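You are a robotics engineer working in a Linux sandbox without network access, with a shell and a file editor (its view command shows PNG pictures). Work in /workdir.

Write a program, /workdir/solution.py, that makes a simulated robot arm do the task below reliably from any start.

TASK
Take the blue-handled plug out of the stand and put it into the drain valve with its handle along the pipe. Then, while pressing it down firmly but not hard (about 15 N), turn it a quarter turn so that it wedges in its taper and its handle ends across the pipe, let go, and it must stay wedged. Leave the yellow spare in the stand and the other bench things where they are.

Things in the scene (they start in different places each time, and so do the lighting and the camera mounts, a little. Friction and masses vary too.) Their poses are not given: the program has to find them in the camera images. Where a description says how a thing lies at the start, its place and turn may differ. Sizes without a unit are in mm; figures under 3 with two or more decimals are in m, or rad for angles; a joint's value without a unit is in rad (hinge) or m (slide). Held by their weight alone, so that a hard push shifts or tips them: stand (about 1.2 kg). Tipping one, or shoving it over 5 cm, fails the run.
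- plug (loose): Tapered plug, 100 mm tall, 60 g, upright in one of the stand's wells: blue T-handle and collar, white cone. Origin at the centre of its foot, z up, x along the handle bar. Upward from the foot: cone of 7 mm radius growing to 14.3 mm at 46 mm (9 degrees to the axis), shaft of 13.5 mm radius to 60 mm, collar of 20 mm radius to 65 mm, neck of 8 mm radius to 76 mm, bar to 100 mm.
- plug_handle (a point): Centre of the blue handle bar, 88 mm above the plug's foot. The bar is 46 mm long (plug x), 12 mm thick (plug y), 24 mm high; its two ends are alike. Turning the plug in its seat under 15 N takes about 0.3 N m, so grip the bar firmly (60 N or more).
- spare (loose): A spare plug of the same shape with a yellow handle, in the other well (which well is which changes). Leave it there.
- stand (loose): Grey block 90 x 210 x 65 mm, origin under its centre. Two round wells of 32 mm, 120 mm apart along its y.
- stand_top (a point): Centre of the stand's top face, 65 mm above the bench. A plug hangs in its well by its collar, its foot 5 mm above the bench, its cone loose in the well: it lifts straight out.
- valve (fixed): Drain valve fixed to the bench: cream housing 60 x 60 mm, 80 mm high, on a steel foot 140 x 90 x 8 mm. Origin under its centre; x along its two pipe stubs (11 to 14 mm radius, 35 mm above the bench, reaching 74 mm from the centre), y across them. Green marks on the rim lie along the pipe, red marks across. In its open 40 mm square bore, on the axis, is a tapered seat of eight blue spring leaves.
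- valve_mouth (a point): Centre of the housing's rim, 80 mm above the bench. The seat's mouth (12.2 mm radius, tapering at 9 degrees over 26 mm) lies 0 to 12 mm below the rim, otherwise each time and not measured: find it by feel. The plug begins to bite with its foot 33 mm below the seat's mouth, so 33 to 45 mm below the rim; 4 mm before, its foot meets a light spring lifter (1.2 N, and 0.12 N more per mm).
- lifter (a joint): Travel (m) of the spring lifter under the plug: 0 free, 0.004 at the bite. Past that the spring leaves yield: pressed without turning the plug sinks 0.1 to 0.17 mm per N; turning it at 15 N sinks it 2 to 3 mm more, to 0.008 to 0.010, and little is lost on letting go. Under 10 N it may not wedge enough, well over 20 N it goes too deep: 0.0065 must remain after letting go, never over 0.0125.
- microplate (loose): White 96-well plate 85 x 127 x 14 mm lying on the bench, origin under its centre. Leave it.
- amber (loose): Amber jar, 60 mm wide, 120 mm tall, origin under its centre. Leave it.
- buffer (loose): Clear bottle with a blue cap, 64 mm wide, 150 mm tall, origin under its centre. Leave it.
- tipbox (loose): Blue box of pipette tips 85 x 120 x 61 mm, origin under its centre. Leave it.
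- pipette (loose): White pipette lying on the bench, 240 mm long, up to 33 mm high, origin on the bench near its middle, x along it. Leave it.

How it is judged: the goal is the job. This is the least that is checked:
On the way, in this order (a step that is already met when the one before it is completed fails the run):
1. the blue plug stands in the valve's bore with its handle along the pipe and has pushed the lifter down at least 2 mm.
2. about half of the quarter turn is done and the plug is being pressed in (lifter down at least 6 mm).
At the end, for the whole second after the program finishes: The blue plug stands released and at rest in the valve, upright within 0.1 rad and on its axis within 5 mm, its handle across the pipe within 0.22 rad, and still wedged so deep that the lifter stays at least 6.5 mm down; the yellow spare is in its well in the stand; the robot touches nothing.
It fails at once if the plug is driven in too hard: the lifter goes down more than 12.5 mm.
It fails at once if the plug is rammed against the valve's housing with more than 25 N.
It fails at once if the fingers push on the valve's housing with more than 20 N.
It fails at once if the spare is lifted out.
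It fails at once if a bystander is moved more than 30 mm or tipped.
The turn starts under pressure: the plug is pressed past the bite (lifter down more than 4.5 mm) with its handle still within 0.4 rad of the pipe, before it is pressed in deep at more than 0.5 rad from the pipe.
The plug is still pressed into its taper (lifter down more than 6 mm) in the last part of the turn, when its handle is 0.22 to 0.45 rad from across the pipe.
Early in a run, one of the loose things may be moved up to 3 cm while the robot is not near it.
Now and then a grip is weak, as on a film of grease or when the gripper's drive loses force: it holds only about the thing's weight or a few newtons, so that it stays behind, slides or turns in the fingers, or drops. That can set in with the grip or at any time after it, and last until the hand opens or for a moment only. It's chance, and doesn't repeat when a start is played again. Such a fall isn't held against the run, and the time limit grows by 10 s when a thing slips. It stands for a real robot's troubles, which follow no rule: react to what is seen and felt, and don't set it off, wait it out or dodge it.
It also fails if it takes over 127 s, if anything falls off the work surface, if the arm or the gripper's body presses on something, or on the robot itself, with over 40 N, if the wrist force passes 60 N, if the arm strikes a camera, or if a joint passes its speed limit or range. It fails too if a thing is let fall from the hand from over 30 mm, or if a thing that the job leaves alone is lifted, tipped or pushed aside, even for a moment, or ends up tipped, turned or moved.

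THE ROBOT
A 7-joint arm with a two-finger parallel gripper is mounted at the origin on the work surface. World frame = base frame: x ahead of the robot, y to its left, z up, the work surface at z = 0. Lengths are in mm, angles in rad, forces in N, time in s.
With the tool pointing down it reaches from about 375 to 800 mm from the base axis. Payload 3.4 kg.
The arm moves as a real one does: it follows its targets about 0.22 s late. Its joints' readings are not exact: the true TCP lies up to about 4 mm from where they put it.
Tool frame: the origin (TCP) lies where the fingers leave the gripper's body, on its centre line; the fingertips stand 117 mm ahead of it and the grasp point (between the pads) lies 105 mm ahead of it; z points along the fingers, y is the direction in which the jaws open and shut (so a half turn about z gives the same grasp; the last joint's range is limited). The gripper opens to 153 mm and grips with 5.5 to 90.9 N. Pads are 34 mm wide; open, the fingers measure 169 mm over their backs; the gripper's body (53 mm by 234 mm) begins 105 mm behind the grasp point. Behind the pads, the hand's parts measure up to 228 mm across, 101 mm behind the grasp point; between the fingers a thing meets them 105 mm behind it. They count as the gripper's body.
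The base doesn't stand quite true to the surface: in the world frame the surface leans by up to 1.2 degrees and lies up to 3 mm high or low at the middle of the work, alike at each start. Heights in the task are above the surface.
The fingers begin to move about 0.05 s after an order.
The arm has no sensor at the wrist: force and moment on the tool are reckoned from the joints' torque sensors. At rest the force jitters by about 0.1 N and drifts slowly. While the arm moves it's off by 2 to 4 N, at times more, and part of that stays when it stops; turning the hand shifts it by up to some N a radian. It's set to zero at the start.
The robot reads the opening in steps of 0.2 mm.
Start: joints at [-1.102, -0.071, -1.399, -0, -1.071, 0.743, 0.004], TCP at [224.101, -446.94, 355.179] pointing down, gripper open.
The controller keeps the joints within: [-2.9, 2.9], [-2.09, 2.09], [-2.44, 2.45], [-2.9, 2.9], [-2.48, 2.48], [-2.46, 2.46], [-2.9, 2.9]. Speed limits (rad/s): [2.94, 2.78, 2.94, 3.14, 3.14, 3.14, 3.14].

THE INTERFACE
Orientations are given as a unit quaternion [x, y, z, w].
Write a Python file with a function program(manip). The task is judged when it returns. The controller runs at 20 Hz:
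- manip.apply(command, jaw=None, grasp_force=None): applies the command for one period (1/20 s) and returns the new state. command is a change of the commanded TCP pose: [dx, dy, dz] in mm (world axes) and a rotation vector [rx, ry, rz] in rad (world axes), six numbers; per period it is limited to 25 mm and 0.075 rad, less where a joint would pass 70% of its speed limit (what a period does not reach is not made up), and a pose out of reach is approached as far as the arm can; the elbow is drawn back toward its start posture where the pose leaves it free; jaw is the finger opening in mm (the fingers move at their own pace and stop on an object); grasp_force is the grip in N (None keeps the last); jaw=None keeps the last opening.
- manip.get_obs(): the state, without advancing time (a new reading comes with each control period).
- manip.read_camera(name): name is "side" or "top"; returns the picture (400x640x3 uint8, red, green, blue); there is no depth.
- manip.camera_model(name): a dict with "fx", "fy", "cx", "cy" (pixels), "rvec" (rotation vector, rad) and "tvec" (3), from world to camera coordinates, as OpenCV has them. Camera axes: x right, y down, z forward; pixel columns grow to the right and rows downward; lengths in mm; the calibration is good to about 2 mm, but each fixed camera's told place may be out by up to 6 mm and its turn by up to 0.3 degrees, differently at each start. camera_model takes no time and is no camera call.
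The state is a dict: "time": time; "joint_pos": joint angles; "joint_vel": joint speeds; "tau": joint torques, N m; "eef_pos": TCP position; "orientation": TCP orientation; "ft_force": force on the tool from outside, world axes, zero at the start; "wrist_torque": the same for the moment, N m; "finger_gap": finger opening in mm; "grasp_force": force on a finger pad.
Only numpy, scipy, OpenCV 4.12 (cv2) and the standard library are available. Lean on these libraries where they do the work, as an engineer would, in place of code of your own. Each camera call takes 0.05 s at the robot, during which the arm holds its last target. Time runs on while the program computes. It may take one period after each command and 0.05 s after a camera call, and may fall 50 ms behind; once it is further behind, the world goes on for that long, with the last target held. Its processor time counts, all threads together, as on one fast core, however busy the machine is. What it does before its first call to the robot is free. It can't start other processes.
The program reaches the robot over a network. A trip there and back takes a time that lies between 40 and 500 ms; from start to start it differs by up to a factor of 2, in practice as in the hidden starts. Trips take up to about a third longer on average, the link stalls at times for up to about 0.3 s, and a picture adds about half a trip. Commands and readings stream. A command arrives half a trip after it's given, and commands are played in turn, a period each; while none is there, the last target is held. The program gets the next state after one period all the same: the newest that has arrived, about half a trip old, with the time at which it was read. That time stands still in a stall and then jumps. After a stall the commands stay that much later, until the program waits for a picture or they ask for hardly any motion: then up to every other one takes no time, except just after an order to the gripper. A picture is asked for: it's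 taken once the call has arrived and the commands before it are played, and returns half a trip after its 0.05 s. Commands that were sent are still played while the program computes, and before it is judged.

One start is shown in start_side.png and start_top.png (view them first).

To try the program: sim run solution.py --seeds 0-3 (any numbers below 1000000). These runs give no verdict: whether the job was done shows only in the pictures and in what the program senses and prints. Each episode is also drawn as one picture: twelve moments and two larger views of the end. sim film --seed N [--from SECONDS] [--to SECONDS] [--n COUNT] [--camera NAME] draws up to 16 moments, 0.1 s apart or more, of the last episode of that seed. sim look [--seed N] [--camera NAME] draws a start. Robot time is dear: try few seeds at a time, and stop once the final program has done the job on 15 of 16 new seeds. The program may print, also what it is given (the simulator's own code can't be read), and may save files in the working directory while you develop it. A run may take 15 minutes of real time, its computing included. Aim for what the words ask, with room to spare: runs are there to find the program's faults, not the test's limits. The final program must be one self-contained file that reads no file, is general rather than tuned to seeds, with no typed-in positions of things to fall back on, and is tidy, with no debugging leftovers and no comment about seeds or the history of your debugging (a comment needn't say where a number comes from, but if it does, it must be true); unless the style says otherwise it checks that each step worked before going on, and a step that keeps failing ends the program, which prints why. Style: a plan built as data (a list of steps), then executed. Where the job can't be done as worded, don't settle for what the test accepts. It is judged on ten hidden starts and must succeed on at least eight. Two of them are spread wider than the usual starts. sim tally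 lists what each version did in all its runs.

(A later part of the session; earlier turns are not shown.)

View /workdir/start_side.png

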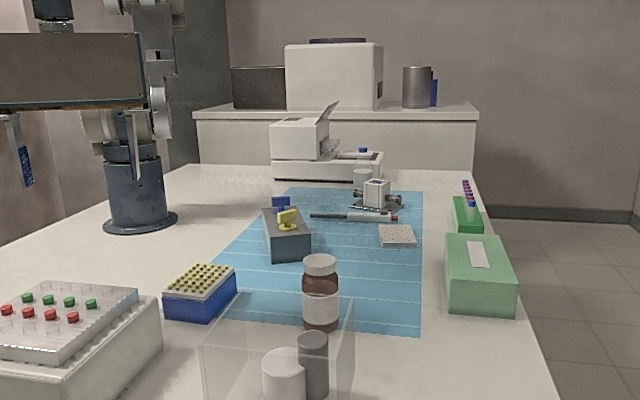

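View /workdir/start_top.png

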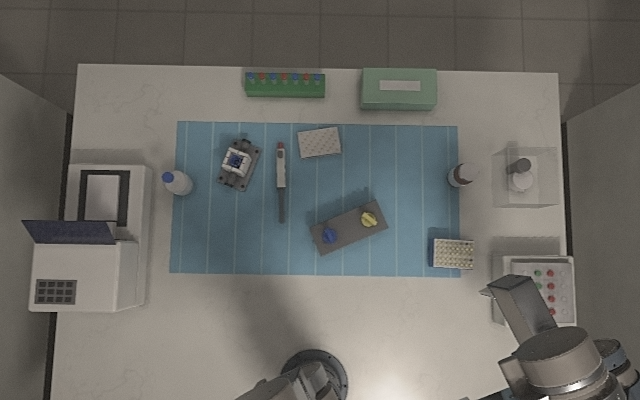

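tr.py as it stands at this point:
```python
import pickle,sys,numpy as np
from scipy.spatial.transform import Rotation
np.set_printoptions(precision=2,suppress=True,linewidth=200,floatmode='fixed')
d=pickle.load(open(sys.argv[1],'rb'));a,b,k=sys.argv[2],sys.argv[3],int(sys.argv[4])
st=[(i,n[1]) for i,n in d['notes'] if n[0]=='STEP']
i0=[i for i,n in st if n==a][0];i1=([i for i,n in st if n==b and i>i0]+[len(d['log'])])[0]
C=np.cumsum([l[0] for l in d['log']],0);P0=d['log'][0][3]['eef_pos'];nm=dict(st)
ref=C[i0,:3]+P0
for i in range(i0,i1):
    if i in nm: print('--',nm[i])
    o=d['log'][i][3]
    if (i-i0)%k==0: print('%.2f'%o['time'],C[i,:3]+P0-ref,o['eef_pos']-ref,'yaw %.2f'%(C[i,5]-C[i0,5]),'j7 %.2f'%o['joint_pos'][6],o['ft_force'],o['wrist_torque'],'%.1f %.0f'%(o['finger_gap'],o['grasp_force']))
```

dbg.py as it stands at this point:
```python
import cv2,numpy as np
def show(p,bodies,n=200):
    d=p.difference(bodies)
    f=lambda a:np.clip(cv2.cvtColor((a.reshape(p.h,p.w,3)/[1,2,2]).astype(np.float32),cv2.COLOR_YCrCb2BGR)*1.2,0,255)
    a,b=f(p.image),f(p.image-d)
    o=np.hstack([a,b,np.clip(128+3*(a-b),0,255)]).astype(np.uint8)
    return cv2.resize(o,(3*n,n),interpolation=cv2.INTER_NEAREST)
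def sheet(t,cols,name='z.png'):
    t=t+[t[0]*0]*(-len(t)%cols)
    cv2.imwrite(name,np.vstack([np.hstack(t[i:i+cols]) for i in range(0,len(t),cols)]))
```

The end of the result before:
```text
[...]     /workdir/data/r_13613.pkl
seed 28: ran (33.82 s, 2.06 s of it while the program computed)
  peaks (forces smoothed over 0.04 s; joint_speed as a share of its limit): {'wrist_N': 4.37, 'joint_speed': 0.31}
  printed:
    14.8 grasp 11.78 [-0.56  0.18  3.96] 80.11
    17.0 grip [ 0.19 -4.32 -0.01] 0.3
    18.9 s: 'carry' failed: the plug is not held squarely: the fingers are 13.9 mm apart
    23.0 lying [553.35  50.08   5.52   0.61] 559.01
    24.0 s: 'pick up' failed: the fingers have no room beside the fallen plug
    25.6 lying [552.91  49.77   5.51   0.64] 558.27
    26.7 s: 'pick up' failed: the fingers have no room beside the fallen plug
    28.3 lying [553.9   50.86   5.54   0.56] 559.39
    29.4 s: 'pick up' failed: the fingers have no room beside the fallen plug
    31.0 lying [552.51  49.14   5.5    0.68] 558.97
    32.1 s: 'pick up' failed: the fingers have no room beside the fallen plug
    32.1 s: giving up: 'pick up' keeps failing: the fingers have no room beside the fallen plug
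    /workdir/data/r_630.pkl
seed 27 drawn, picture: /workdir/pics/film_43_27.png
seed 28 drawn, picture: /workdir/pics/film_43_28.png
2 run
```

```bash
cd /workdir; sim film --seed 27 --from 38 --to 64 --n 16 --camera side; python3 tr.py data/r_13613.pkl "stand up" "locate the plug" 6 | cut -c1-150; python3 - <<'E'
import pickle,numpy as np
from dbg import *
t=[]
for f,k in (('13613',8),('13613',-2),('630',-2)):
    d=pickle.load(open(f'data/r_{f}.pkl','rb'));a,b=d['shots'][k][1],d['shots'][k+1][1]
    t.append(cv2.resize(np.hstack([a[110:260,200:440,::-1],b[150:300,230:450,::-1]]),None,fx=3.5,fy=3.5,interpolation=cv2.INTER_CUBIC))
sheet(t,1)
E
```

View /workdir/z.png

View /workdir/pics/part_0_27.png

```text
picture: /workdir/pics/part_1_27.png
-- stand up
41.50 [0.00 0.00 0.00] [-21.13   4.83 -54.13] yaw 0.00 j7 0.29 [-1.43  2.89 -2.46] [ 0.28 -0.48 -0.21] 30.4 79
41.80 [-52.45 -53.73  10.81] [ -5.81   1.48 -14.04] yaw 0.01 j7 0.30 [-0.62  2.94 -1.07] [ 0.31 -0.50 -0.22] 30.4 79
42.09 [-140.10 -121.80   25.17] [-7.57 -0.31 -7.49] yaw 0.04 j7 0.30 [ 1.11  3.08 -1.55] [ 0.32 -0.74 -0.27] 30.4 79
42.40 [-188.13 -150.15   31.55] [-24.76 -22.28   4.17] yaw 0.05 j7 0.27 [ 0.35  3.65 -1.84] [ 0.41 -0.58 -0.27] 30.4 79
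42.69 [-194.37 -144.78   31.25] [-78.65 -67.49  15.19] yaw -0.03 j7 0.19 [ 0.49  3.72 -1.61] [ 0.54 -0.44 -0.26] 30.4 79
43.00 [-207.35 -129.60   27.47] [-131.74  -99.83   22.61] yaw -0.24 j7 0.12 [0.05 2.72 0.80] [ 0.48 -0.18 -0.16] 30.4 79
43.29 [-217.34 -108.09   16.73] [-144.38  -99.81   20.07] yaw -0.50 j7 0.17 [ 1.74  2.77 -0.14] [ 0.53 -0.34 -0.12] 30.4 79
43.60 [-218.59  -87.66    1.16] [-156.25  -85.60   17.66] yaw -0.75 j7 0.29 [ 0.29  1.95 -0.17] [ 0.58  0.08 -0.02] 30.4 79
43.89 [-213.98  -74.84  -12.23] [-165.69  -64.40    7.25] yaw -0.94 j7 0.47 [-1.70  0.93  1.43] [ 0.61  0.54 -0.05] 30.4 79
44.18 [-211.64  -71.42  -17.25] [-169.90  -43.58   -8.47] yaw -1.00 j7 0.73 [-0.86  1.34  1.33] [ 0.89  0.41 -0.02] 30.4 79
44.50 [-211.64  -71.42  -41.77] [-166.69  -28.84  -22.98] yaw -1.00 j7 1.00 [-1.19  1.68  1.71] [ 1.06  0.42 -0.06] 30.4 79
44.80 [-211.64  -71.42  -72.83] [-163.25  -24.45  -29.50] yaw -1.00 j7 1.12 [-2.08 -0.80  0.74] [ 0.90  0.56 -0.27] 30.4 79
45.09 [-211.64  -71.42  -78.55] [-162.65  -23.99  -49.18] yaw -1.00 j7 1.17 [-0.94 -0.29  2.63] [ 0.78  0.33 -0.10] 30.4 79
45.40 [-211.64  -71.42  -78.55] [-162.77  -24.11  -80.98] yaw -1.00 j7 1.21 [-0.65  0.19  1.61] [ 0.94  0.32 -0.07] 30.4 79
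45.69 [-211.64  -71.42  -78.55] [-162.66  -24.01  -88.58] yaw -1.00 j7 1.22 [-0.85 -0.38  3.01] [ 0.72  0.31 -0.12] 30.4 79
45.99 [-211.64  -71.42  -78.55] [-162.63  -23.95  -89.47] yaw -1.00 j7 1.22 [-1.04 -0.33  3.28] [ 0.69  0.32 -0.14] 30.4 79
46.30 [-211.64  -71.42  -78.55] [-162.65  -23.96  -89.59] yaw -1.00 j7 1.22 [-1.09 -0.32  3.40] [ 0.69  0.32 -0.15] 30.4 79
46.60 [-211.64  -71.42  -78.55] [-162.65  -23.96  -89.62] yaw -1.00 j7 1.23 [-0.94 -0.27  3.40] [ 0.70  0.31 -0.13] 30.4 79
46.89 [-211.64  -71.42  -78.55] [-162.65  -23.96  -89.63] yaw -1.00 j7 1.23 [-1.06 -0.27  3.54] [ 0.69  0.31 -0.14] 30.4 79
47.20 [-211.64  -71.42  -78.55] [-162.65  -23.96  -89.63] yaw -1.00 j7 1.23 [-1.06 -0.28  3.44] [ 0.68  0.32 -0.14] 30.4 79
47.48 [-211.86  -71.64  -78.50] [-162.65  -23.96  -89.63] yaw -1.00 j7 1.23 [-1.06 -0.23  3.43] [ 0.69  0.31 -0.13] 30.4 79
47.79 [-220.82  -80.59  -76.68] [-162.65  -23.96  -89.63] yaw -1.00 j7 1.23 [-1.01 -0.32  3.33] [ 0.69  0.31 -0.13] 30.4 79
48.10 [-237.72  -96.43  -73.35] [-163.01  -24.19  -89.54] yaw -1.00 j7 1.23 [-0.78  0.37  2.73] [ 0.83  0.30 -0.09] 30.4 79
48.40 [-255.04 -111.38  -70.07] [-170.62  -32.41  -87.46] yaw -0.99 j7 1.20 [3.65 2.83 1.16] [ 1.44 -0.42  0.67] 11.6 79
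48.70 [-264.58 -119.10  -68.31] [-186.98  -47.61  -84.74] yaw -0.99 j7 1.14 [2.82 1.78 0.54] [ 1.39 -0.28  0.55] 11.9 29
49.00 [-264.82 -119.29  -68.27] [-204.33  -62.47  -81.65] yaw -0.99 j7 1.08 [1.63 2.10 1.62] [ 1.26 -0.15  0.42] 11.8 29
49.29 [-264.82 -119.29  -68.27] [-214.12  -70.50  -79.78] yaw -0.99 j7 1.05 [1.77 1.85 1.19] [ 1.28 -0.13  0.44] 11.8 29
49.59 [-264.82 -119.29  -69.17] [-215.56  -71.61  -79.30] yaw -0.99 j7 1.04 [1.86 1.40 0.23] [ 1.35 -0.10  0.43] 11.8 29
49.90 [-264.82 -119.29  -70.97] [-215.76  -71.77  -79.30] yaw -0.99 j7 1.04 [2.00 1.49 0.90] [ 1.27 -0.15  0.46] 11.8 29
50.18 [-264.82 -119.29  -72.77] [-215.96  -72.00  -79.52] yaw -0.99 j7 1.04 [1.74 1.06 1.27] [ 1.17 -0.12  0.41] 11.8 29
50.49 [-264.82 -119.29  -74.57] [-215.86  -71.82  -80.59] yaw -0.99 j7 1.05 [0.20 0.63 2.85] [0.88 0.09 0.13] 11.8 29
50.79 [-264.82 -119.29  -76.37] [-215.30  -71.53  -81.91] yaw -0.99 j7 1.05 [-0.88  0.33  2.45] [ 0.90  0.30 -0.06] 11.8 29
51.09 [-264.82 -119.29  -78.17] [-214.58  -71.23  -83.21] yaw -0.99 j7 1.05 [-1.66  0.50  2.41] [ 0.95  0.43 -0.17] 11.8 29
51.40 [-264.82 -119.29  -79.97] [-213.85  -70.96  -84.52] yaw -0.99 j7 1.06 [-1.90  0.10  2.50] [ 0.88  0.45 -0.22] 11.8 29
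51.70 [-264.82 -119.29  -81.77] [-213.16  -70.70  -85.82] yaw -0.99 j7 1.06 [-1.85 -0.43  2.82] [ 0.79  0.44 -0.24] 11.8 29
52.00 [-264.82 -119.29  -83.57] [-212.49  -70.44  -87.14] yaw -0.99 j7 1.07 [-1.87 -0.67  2.69] [ 0.78  0.45 -0.26] 11.8 29
52.27 [-264.82 -119.29  -85.37] [-211.88  -70.20  -88.35] yaw -0.99 j7 1.07 [-1.25 -0.26  2.28] [ 0.88  0.39 -0.15] 11.8 29
52.59 [-269.35 -123.00  -86.27] [-211.18  -69.92  -89.75] yaw -0.99 j7 1.07 [-1.48 -0.93  1.93] [ 0.83  0.42 -0.21] 11.8 29
52.90 [-270.19 -123.68  -86.27] [-210.50  -69.66  -91.12] yaw -0.99 j7 1.08 [-0.84 -0.60  2.58] [ 0.80  0.33 -0.12] 11.8 29
53.20 [-270.19 -123.68  -86.27] [-210.79  -71.24  -90.58] yaw -0.99 j7 1.07 [-0.52 -0.26  1.33] [ 1.00  0.35 -0.07] 11.8 29
53.48 [-270.19 -123.68  -86.27] [-211.72  -72.44  -89.44] yaw -0.99 j7 1.07 [-0.14  0.51 -0.00] [1.24 0.35 0.01] 11.8 29
53.80 [-270.19 -123.68  -86.27] [-211.85  -72.49  -89.40] yaw -0.99 j7 1.07 [-0.50  0.59 -0.16] [ 1.27  0.41 -0.04] 11.8 29
54.08 [-270.19 -123.68  -86.27] [-211.87  -72.51  -89.37] yaw -0.99 j7 1.07 [-0.56  0.70 -0.08] [ 1.27  0.40 -0.04] 11.8 29
54.38 [-270.19 -123.68  -86.27] [-211.89  -72.51  -89.35] yaw -0.99 j7 1.07 [-0.58  0.67 -0.09] [ 1.28  0.41 -0.03] 11.8 29
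54.69 [-270.19 -123.68  -87.77] [-211.89  -72.51  -89.35] yaw -0.99 j7 1.07 [-0.56  0.75 -0.02] [ 1.28  0.40 -0.03] 11.8 29
55.00 [-270.19 -123.68  -89.57] [-211.89  -72.51  -89.35] yaw -0.99 j7 1.07 [-0.58  0.67  0.05] [ 1.26  0.40 -0.04] 11.8 29
55.30 [-270.19 -123.68  -91.37] [-211.68  -72.48  -90.08] yaw -0.99 j7 1.07 [-0.43  0.50  0.83] [ 1.15  0.35 -0.02] 11.8 29
55.60 [-270.19 -123.68  -93.17] [-210.86  -72.12  -91.65] yaw -0.99 j7 1.08 [-0.72  0.03  1.47] [ 1.01  0.35 -0.08] 11.8 29
55.88 [-270.19 -123.68  -94.97] [-210.14  -71.85  -92.91] yaw -0.99 j7 1.08 [-1.27  0.03  2.57] [ 0.88  0.37 -0.15] 11.8 29
56.18 [-270.19 -123.68  -96.77] [-209.45  -71.59  -94.25] yaw -0.99 j7 1.09 [-1.48 -0.19  2.69] [ 0.83  0.38 -0.18] 11.8 29
56.48 [-270.19 -123.68  -98.57] [-208.81  -71.34  -95.55] yaw -0.99 j7 1.09 [-1.28 -0.33  3.04] [ 0.79  0.34 -0.17] 11.8 29
56.77 [-270.19 -123.68 -100.37] [-208.16  -71.09  -96.90] yaw -0.99 j7 1.09 [-1.65 -0.68  3.32] [ 0.70  0.38 -0.23] 11.8 29
57.08 [-270.19 -123.68 -102.17] [-207.49  -70.83  -98.30] yaw -0.99 j7 1.10 [-1.23 -0.19  2.74] [ 0.83  0.36 -0.16] 11.8 29
57.40 [-270.19 -123.68 -103.97] [-206.80  -70.56  -99.74] yaw -0.99 j7 1.10 [-1.35 -0.29  2.48] [ 0.86  0.38 -0.18] 11.8 29
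57.69 [-270.19 -123.68 -105.77] [-206.18  -70.32 -101.07] yaw -0.99 j7 1.11 [-1.49  0.04  2.31] [ 0.89  0.41 -0.18] 11.8 29
58.00 [-270.19 -123.68 -107.57] [-205.52  -70.07 -102.49] yaw -0.99 j7 1.11 [-1.55  0.21  2.71] [ 0.89  0.39 -0.17] 11.8 29
58.30 [-270.19 -123.68 -109.37] [-204.88  -69.81 -103.87] yaw -0.99 j7 1.12 [-0.90 -0.44  2.91] [ 0.78  0.30 -0.13] 11.8 29
58.59 [-270.19 -123.68 -111.17] [-204.26  -69.58 -105.22] yaw -0.99 j7 1.12 [-1.36 -0.74  2.84] [ 0.76  0.36 -0.19] 11.8 29
58.90 [-270.19 -123.68 -112.97] [-203.61  -69.32 -106.65] yaw -0.99 j7 1.12 [-1.50 -0.16  2.69] [ 0.84  0.39 -0.20] 11.8 29
59.20 [-270.19 -123.68 -114.77] [-202.98  -69.08 -108.06] yaw -0.99 j7 1.13 [-1.04  0.07  2.41] [ 0.90  0.34 -0.11] 11.8 29
59.49 [-270.19 -123.68 -116.27] [-202.37  -68.84 -109.43] yaw -0.99 j7 1.13 [-0.92 -0.08  1.87] [ 0.94  0.35 -0.12] 11.8 29
59.78 [-270.19 -123.68 -116.27] [-201.76  -68.61 -110.80] yaw -0.99 j7 1.14 [-1.47  0.30  2.26] [ 0.94  0.40 -0.16] 11.8 29
60.10 [-270.19 -123.68 -116.27] [-201.23  -68.41 -112.06] yaw -0.99 j7 1.14 [-0.76 -0.15  3.05] [ 0.78  0.28 -0.10] 11.8 29
60.40 [-270.19 -123.68 -116.27] [-201.17  -68.37 -112.16] yaw -0.99 j7 1.14 [-0.76 -0.28  3.13] [ 0.77  0.28 -0.10] 11.8 29
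60.70 [-270.19 -123.68 -116.27] [-201.16  -68.37 -112.18] yaw -0.99 j7 1.14 [-0.74 -0.32  3.19] [ 0.77  0.28 -0.10] 11.8 29
61.00 [-270.19 -123.68 -116.27] [-201.14  -68.37 -112.19] yaw -0.99 j7 1.14 [-0.85 -0.19  3.84] [ 0.65  0.24 -0.10] 13.0 0
61.30 [-270.19 -123.68 -116.27] [-201.12  -68.37 -112.18] yaw -0.99 j7 1.14 [-0.62 -0.15  3.78] [ 0.66  0.23 -0.07] 32.3 0
61.60 [-272.56 -114.77 -110.50] [-201.12  -68.37 -112.18] yaw -0.99 j7 1.14 [-0.61 -0.15  3.74] [ 0.66  0.22 -0.07] 52.7 0
61.89 [-281.91  -84.28  -90.32] [-201.12  -68.37 -112.18] yaw -0.99 j7 1.14 [-0.63 -0.22  3.76] [ 0.67  0.23 -0.08] 56.0 0
62.18 [-282.29  -83.18  -60.63] [-204.54  -62.76 -113.74] yaw -0.99 j7 1.14 [ 0.41 -1.37  2.36] [ 0.76  0.18 -0.00] 56.0 0
62.49 [-282.29  -83.18  -22.58] [-212.26  -33.03  -95.71] yaw -0.99 j7 1.15 [-0.86 -0.25  1.39] [ 0.91  0.35 -0.12] 56.0 0
62.80 [-286.73 -115.31  -16.34] [-213.37  -28.96  -61.52] yaw -0.99 j7 1.11 [-0.32  0.46 -0.67] [ 1.26  0.38 -0.02] 56.0 0
63.09 [-305.26 -196.96   -0.42] [-213.26  -28.82  -24.18] yaw -0.98 j7 1.06 [-0.34  1.25  0.48] [ 1.22  0.35 -0.01] 56.0 0
63.40 [-346.84 -303.66   20.19] [-217.87  -57.20  -15.29] yaw -0.97 j7 0.95 [-0.16  3.32  0.56] [1.39 0.29 0.09] 56.0 0
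63.70 [-412.58 -409.84   39.98] [-234.63 -134.08   -1.10] yaw -0.95 j7 0.71 [0.06 2.60 0.96] [1.25 0.20 0.05] 56.0 0
64.00 [-490.64 -494.60   54.76] [-273.05 -238.41   18.66] yaw -0.94 j7 0.42 [0.98 2.50 0.24] [ 1.21 -0.02  0.09] 56.0 0
64.28 [-559.01 -547.70   63.21] [-331.11 -339.42   37.44] yaw -0.93 j7 0.19 [1.31 1.47 0.19] [ 0.91 -0.19  0.06] 56.0 0
64.58 [-593.11 -568.71   66.27] [-407.33 -428.50   53.66] yaw -0.92 j7 0.05 [0.99 1.10 0.30] [ 0.59 -0.22 -0.01] 56.0 0
```

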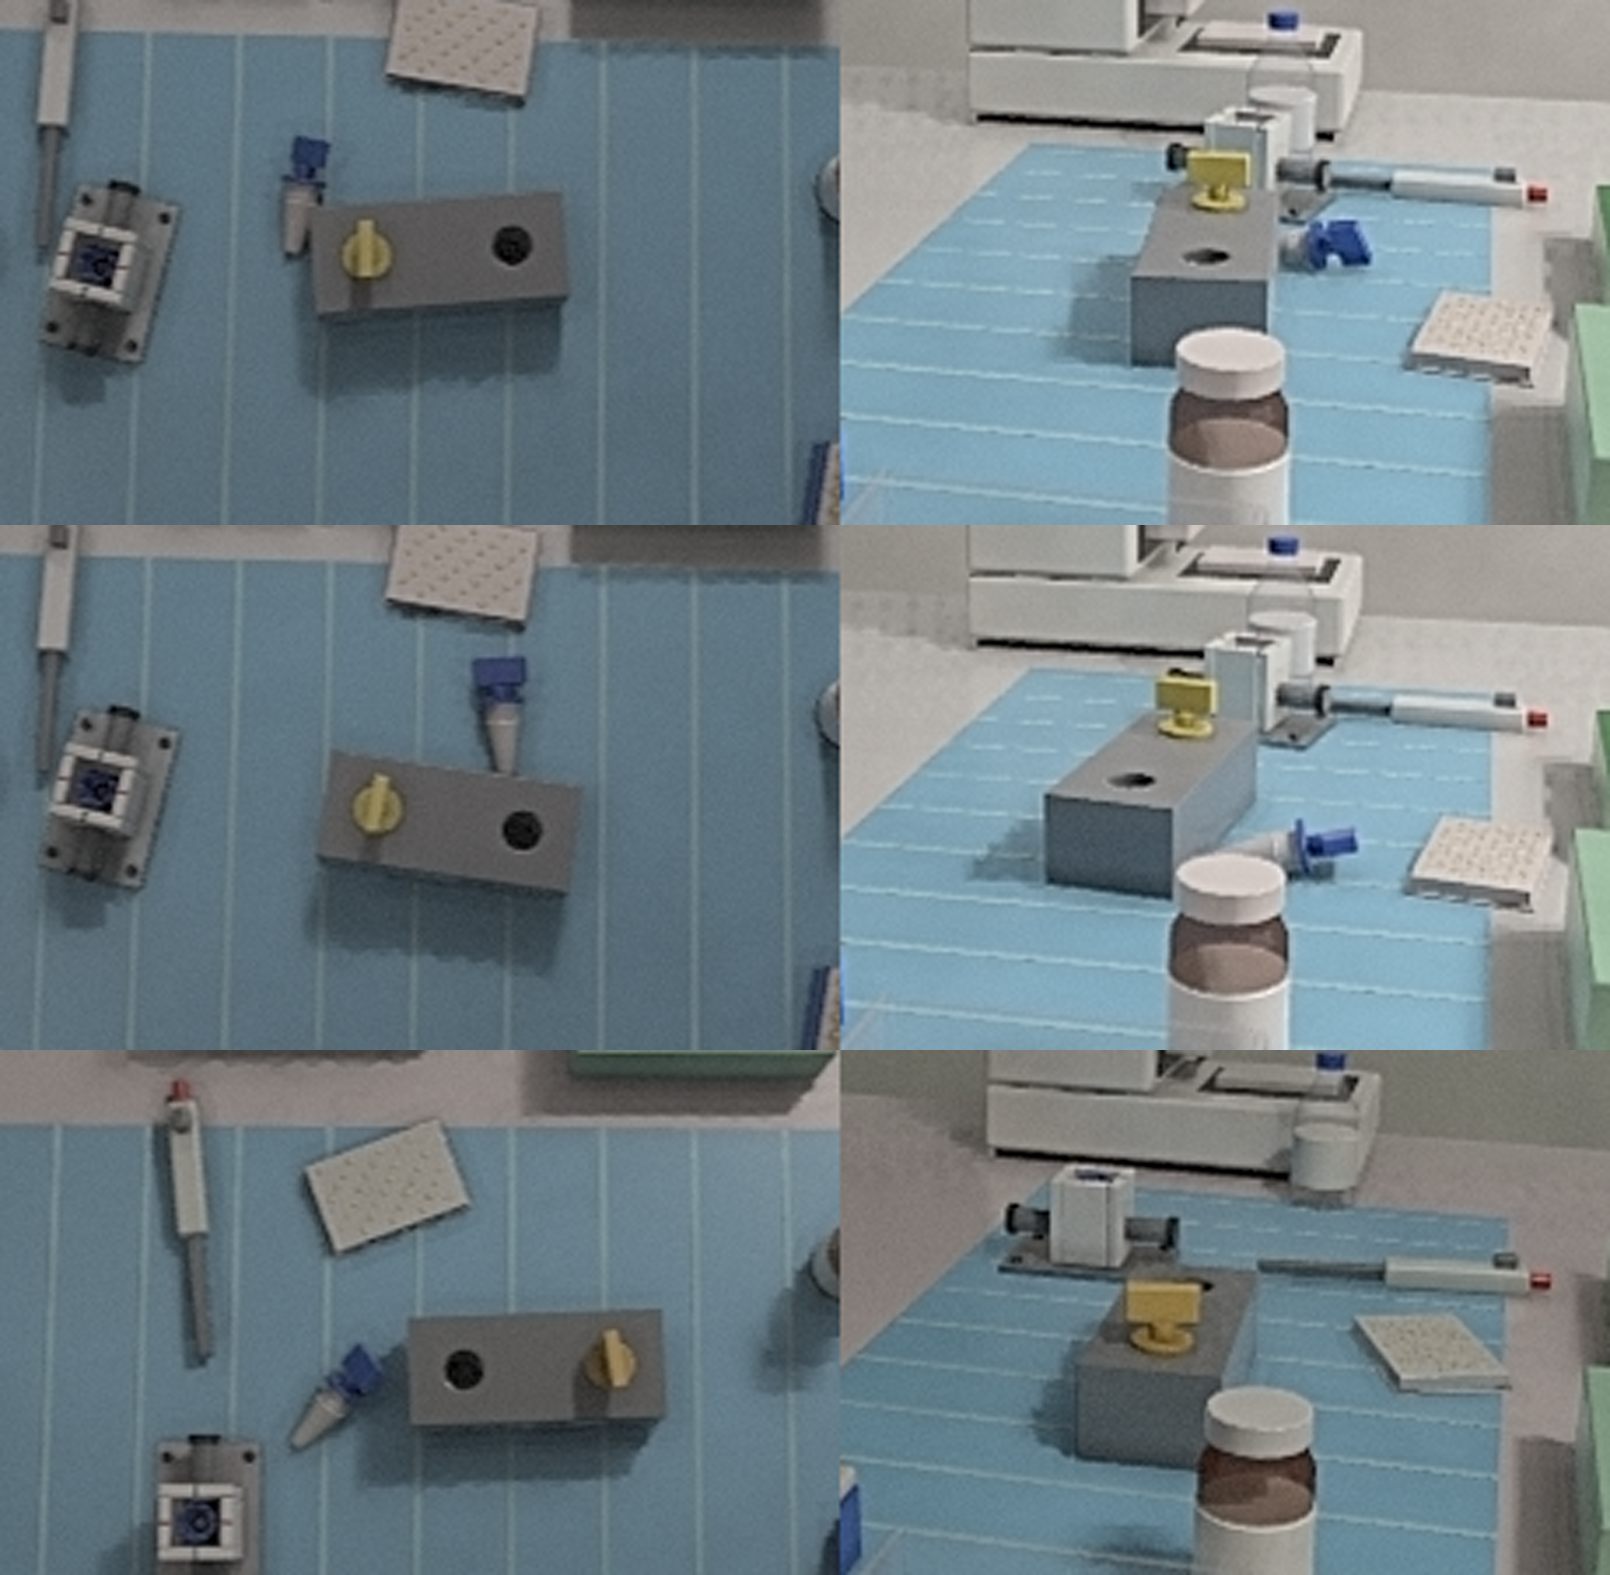

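```text
The path /workdir/pics/part_0_27.png does not exist. Please provide a valid path.
```

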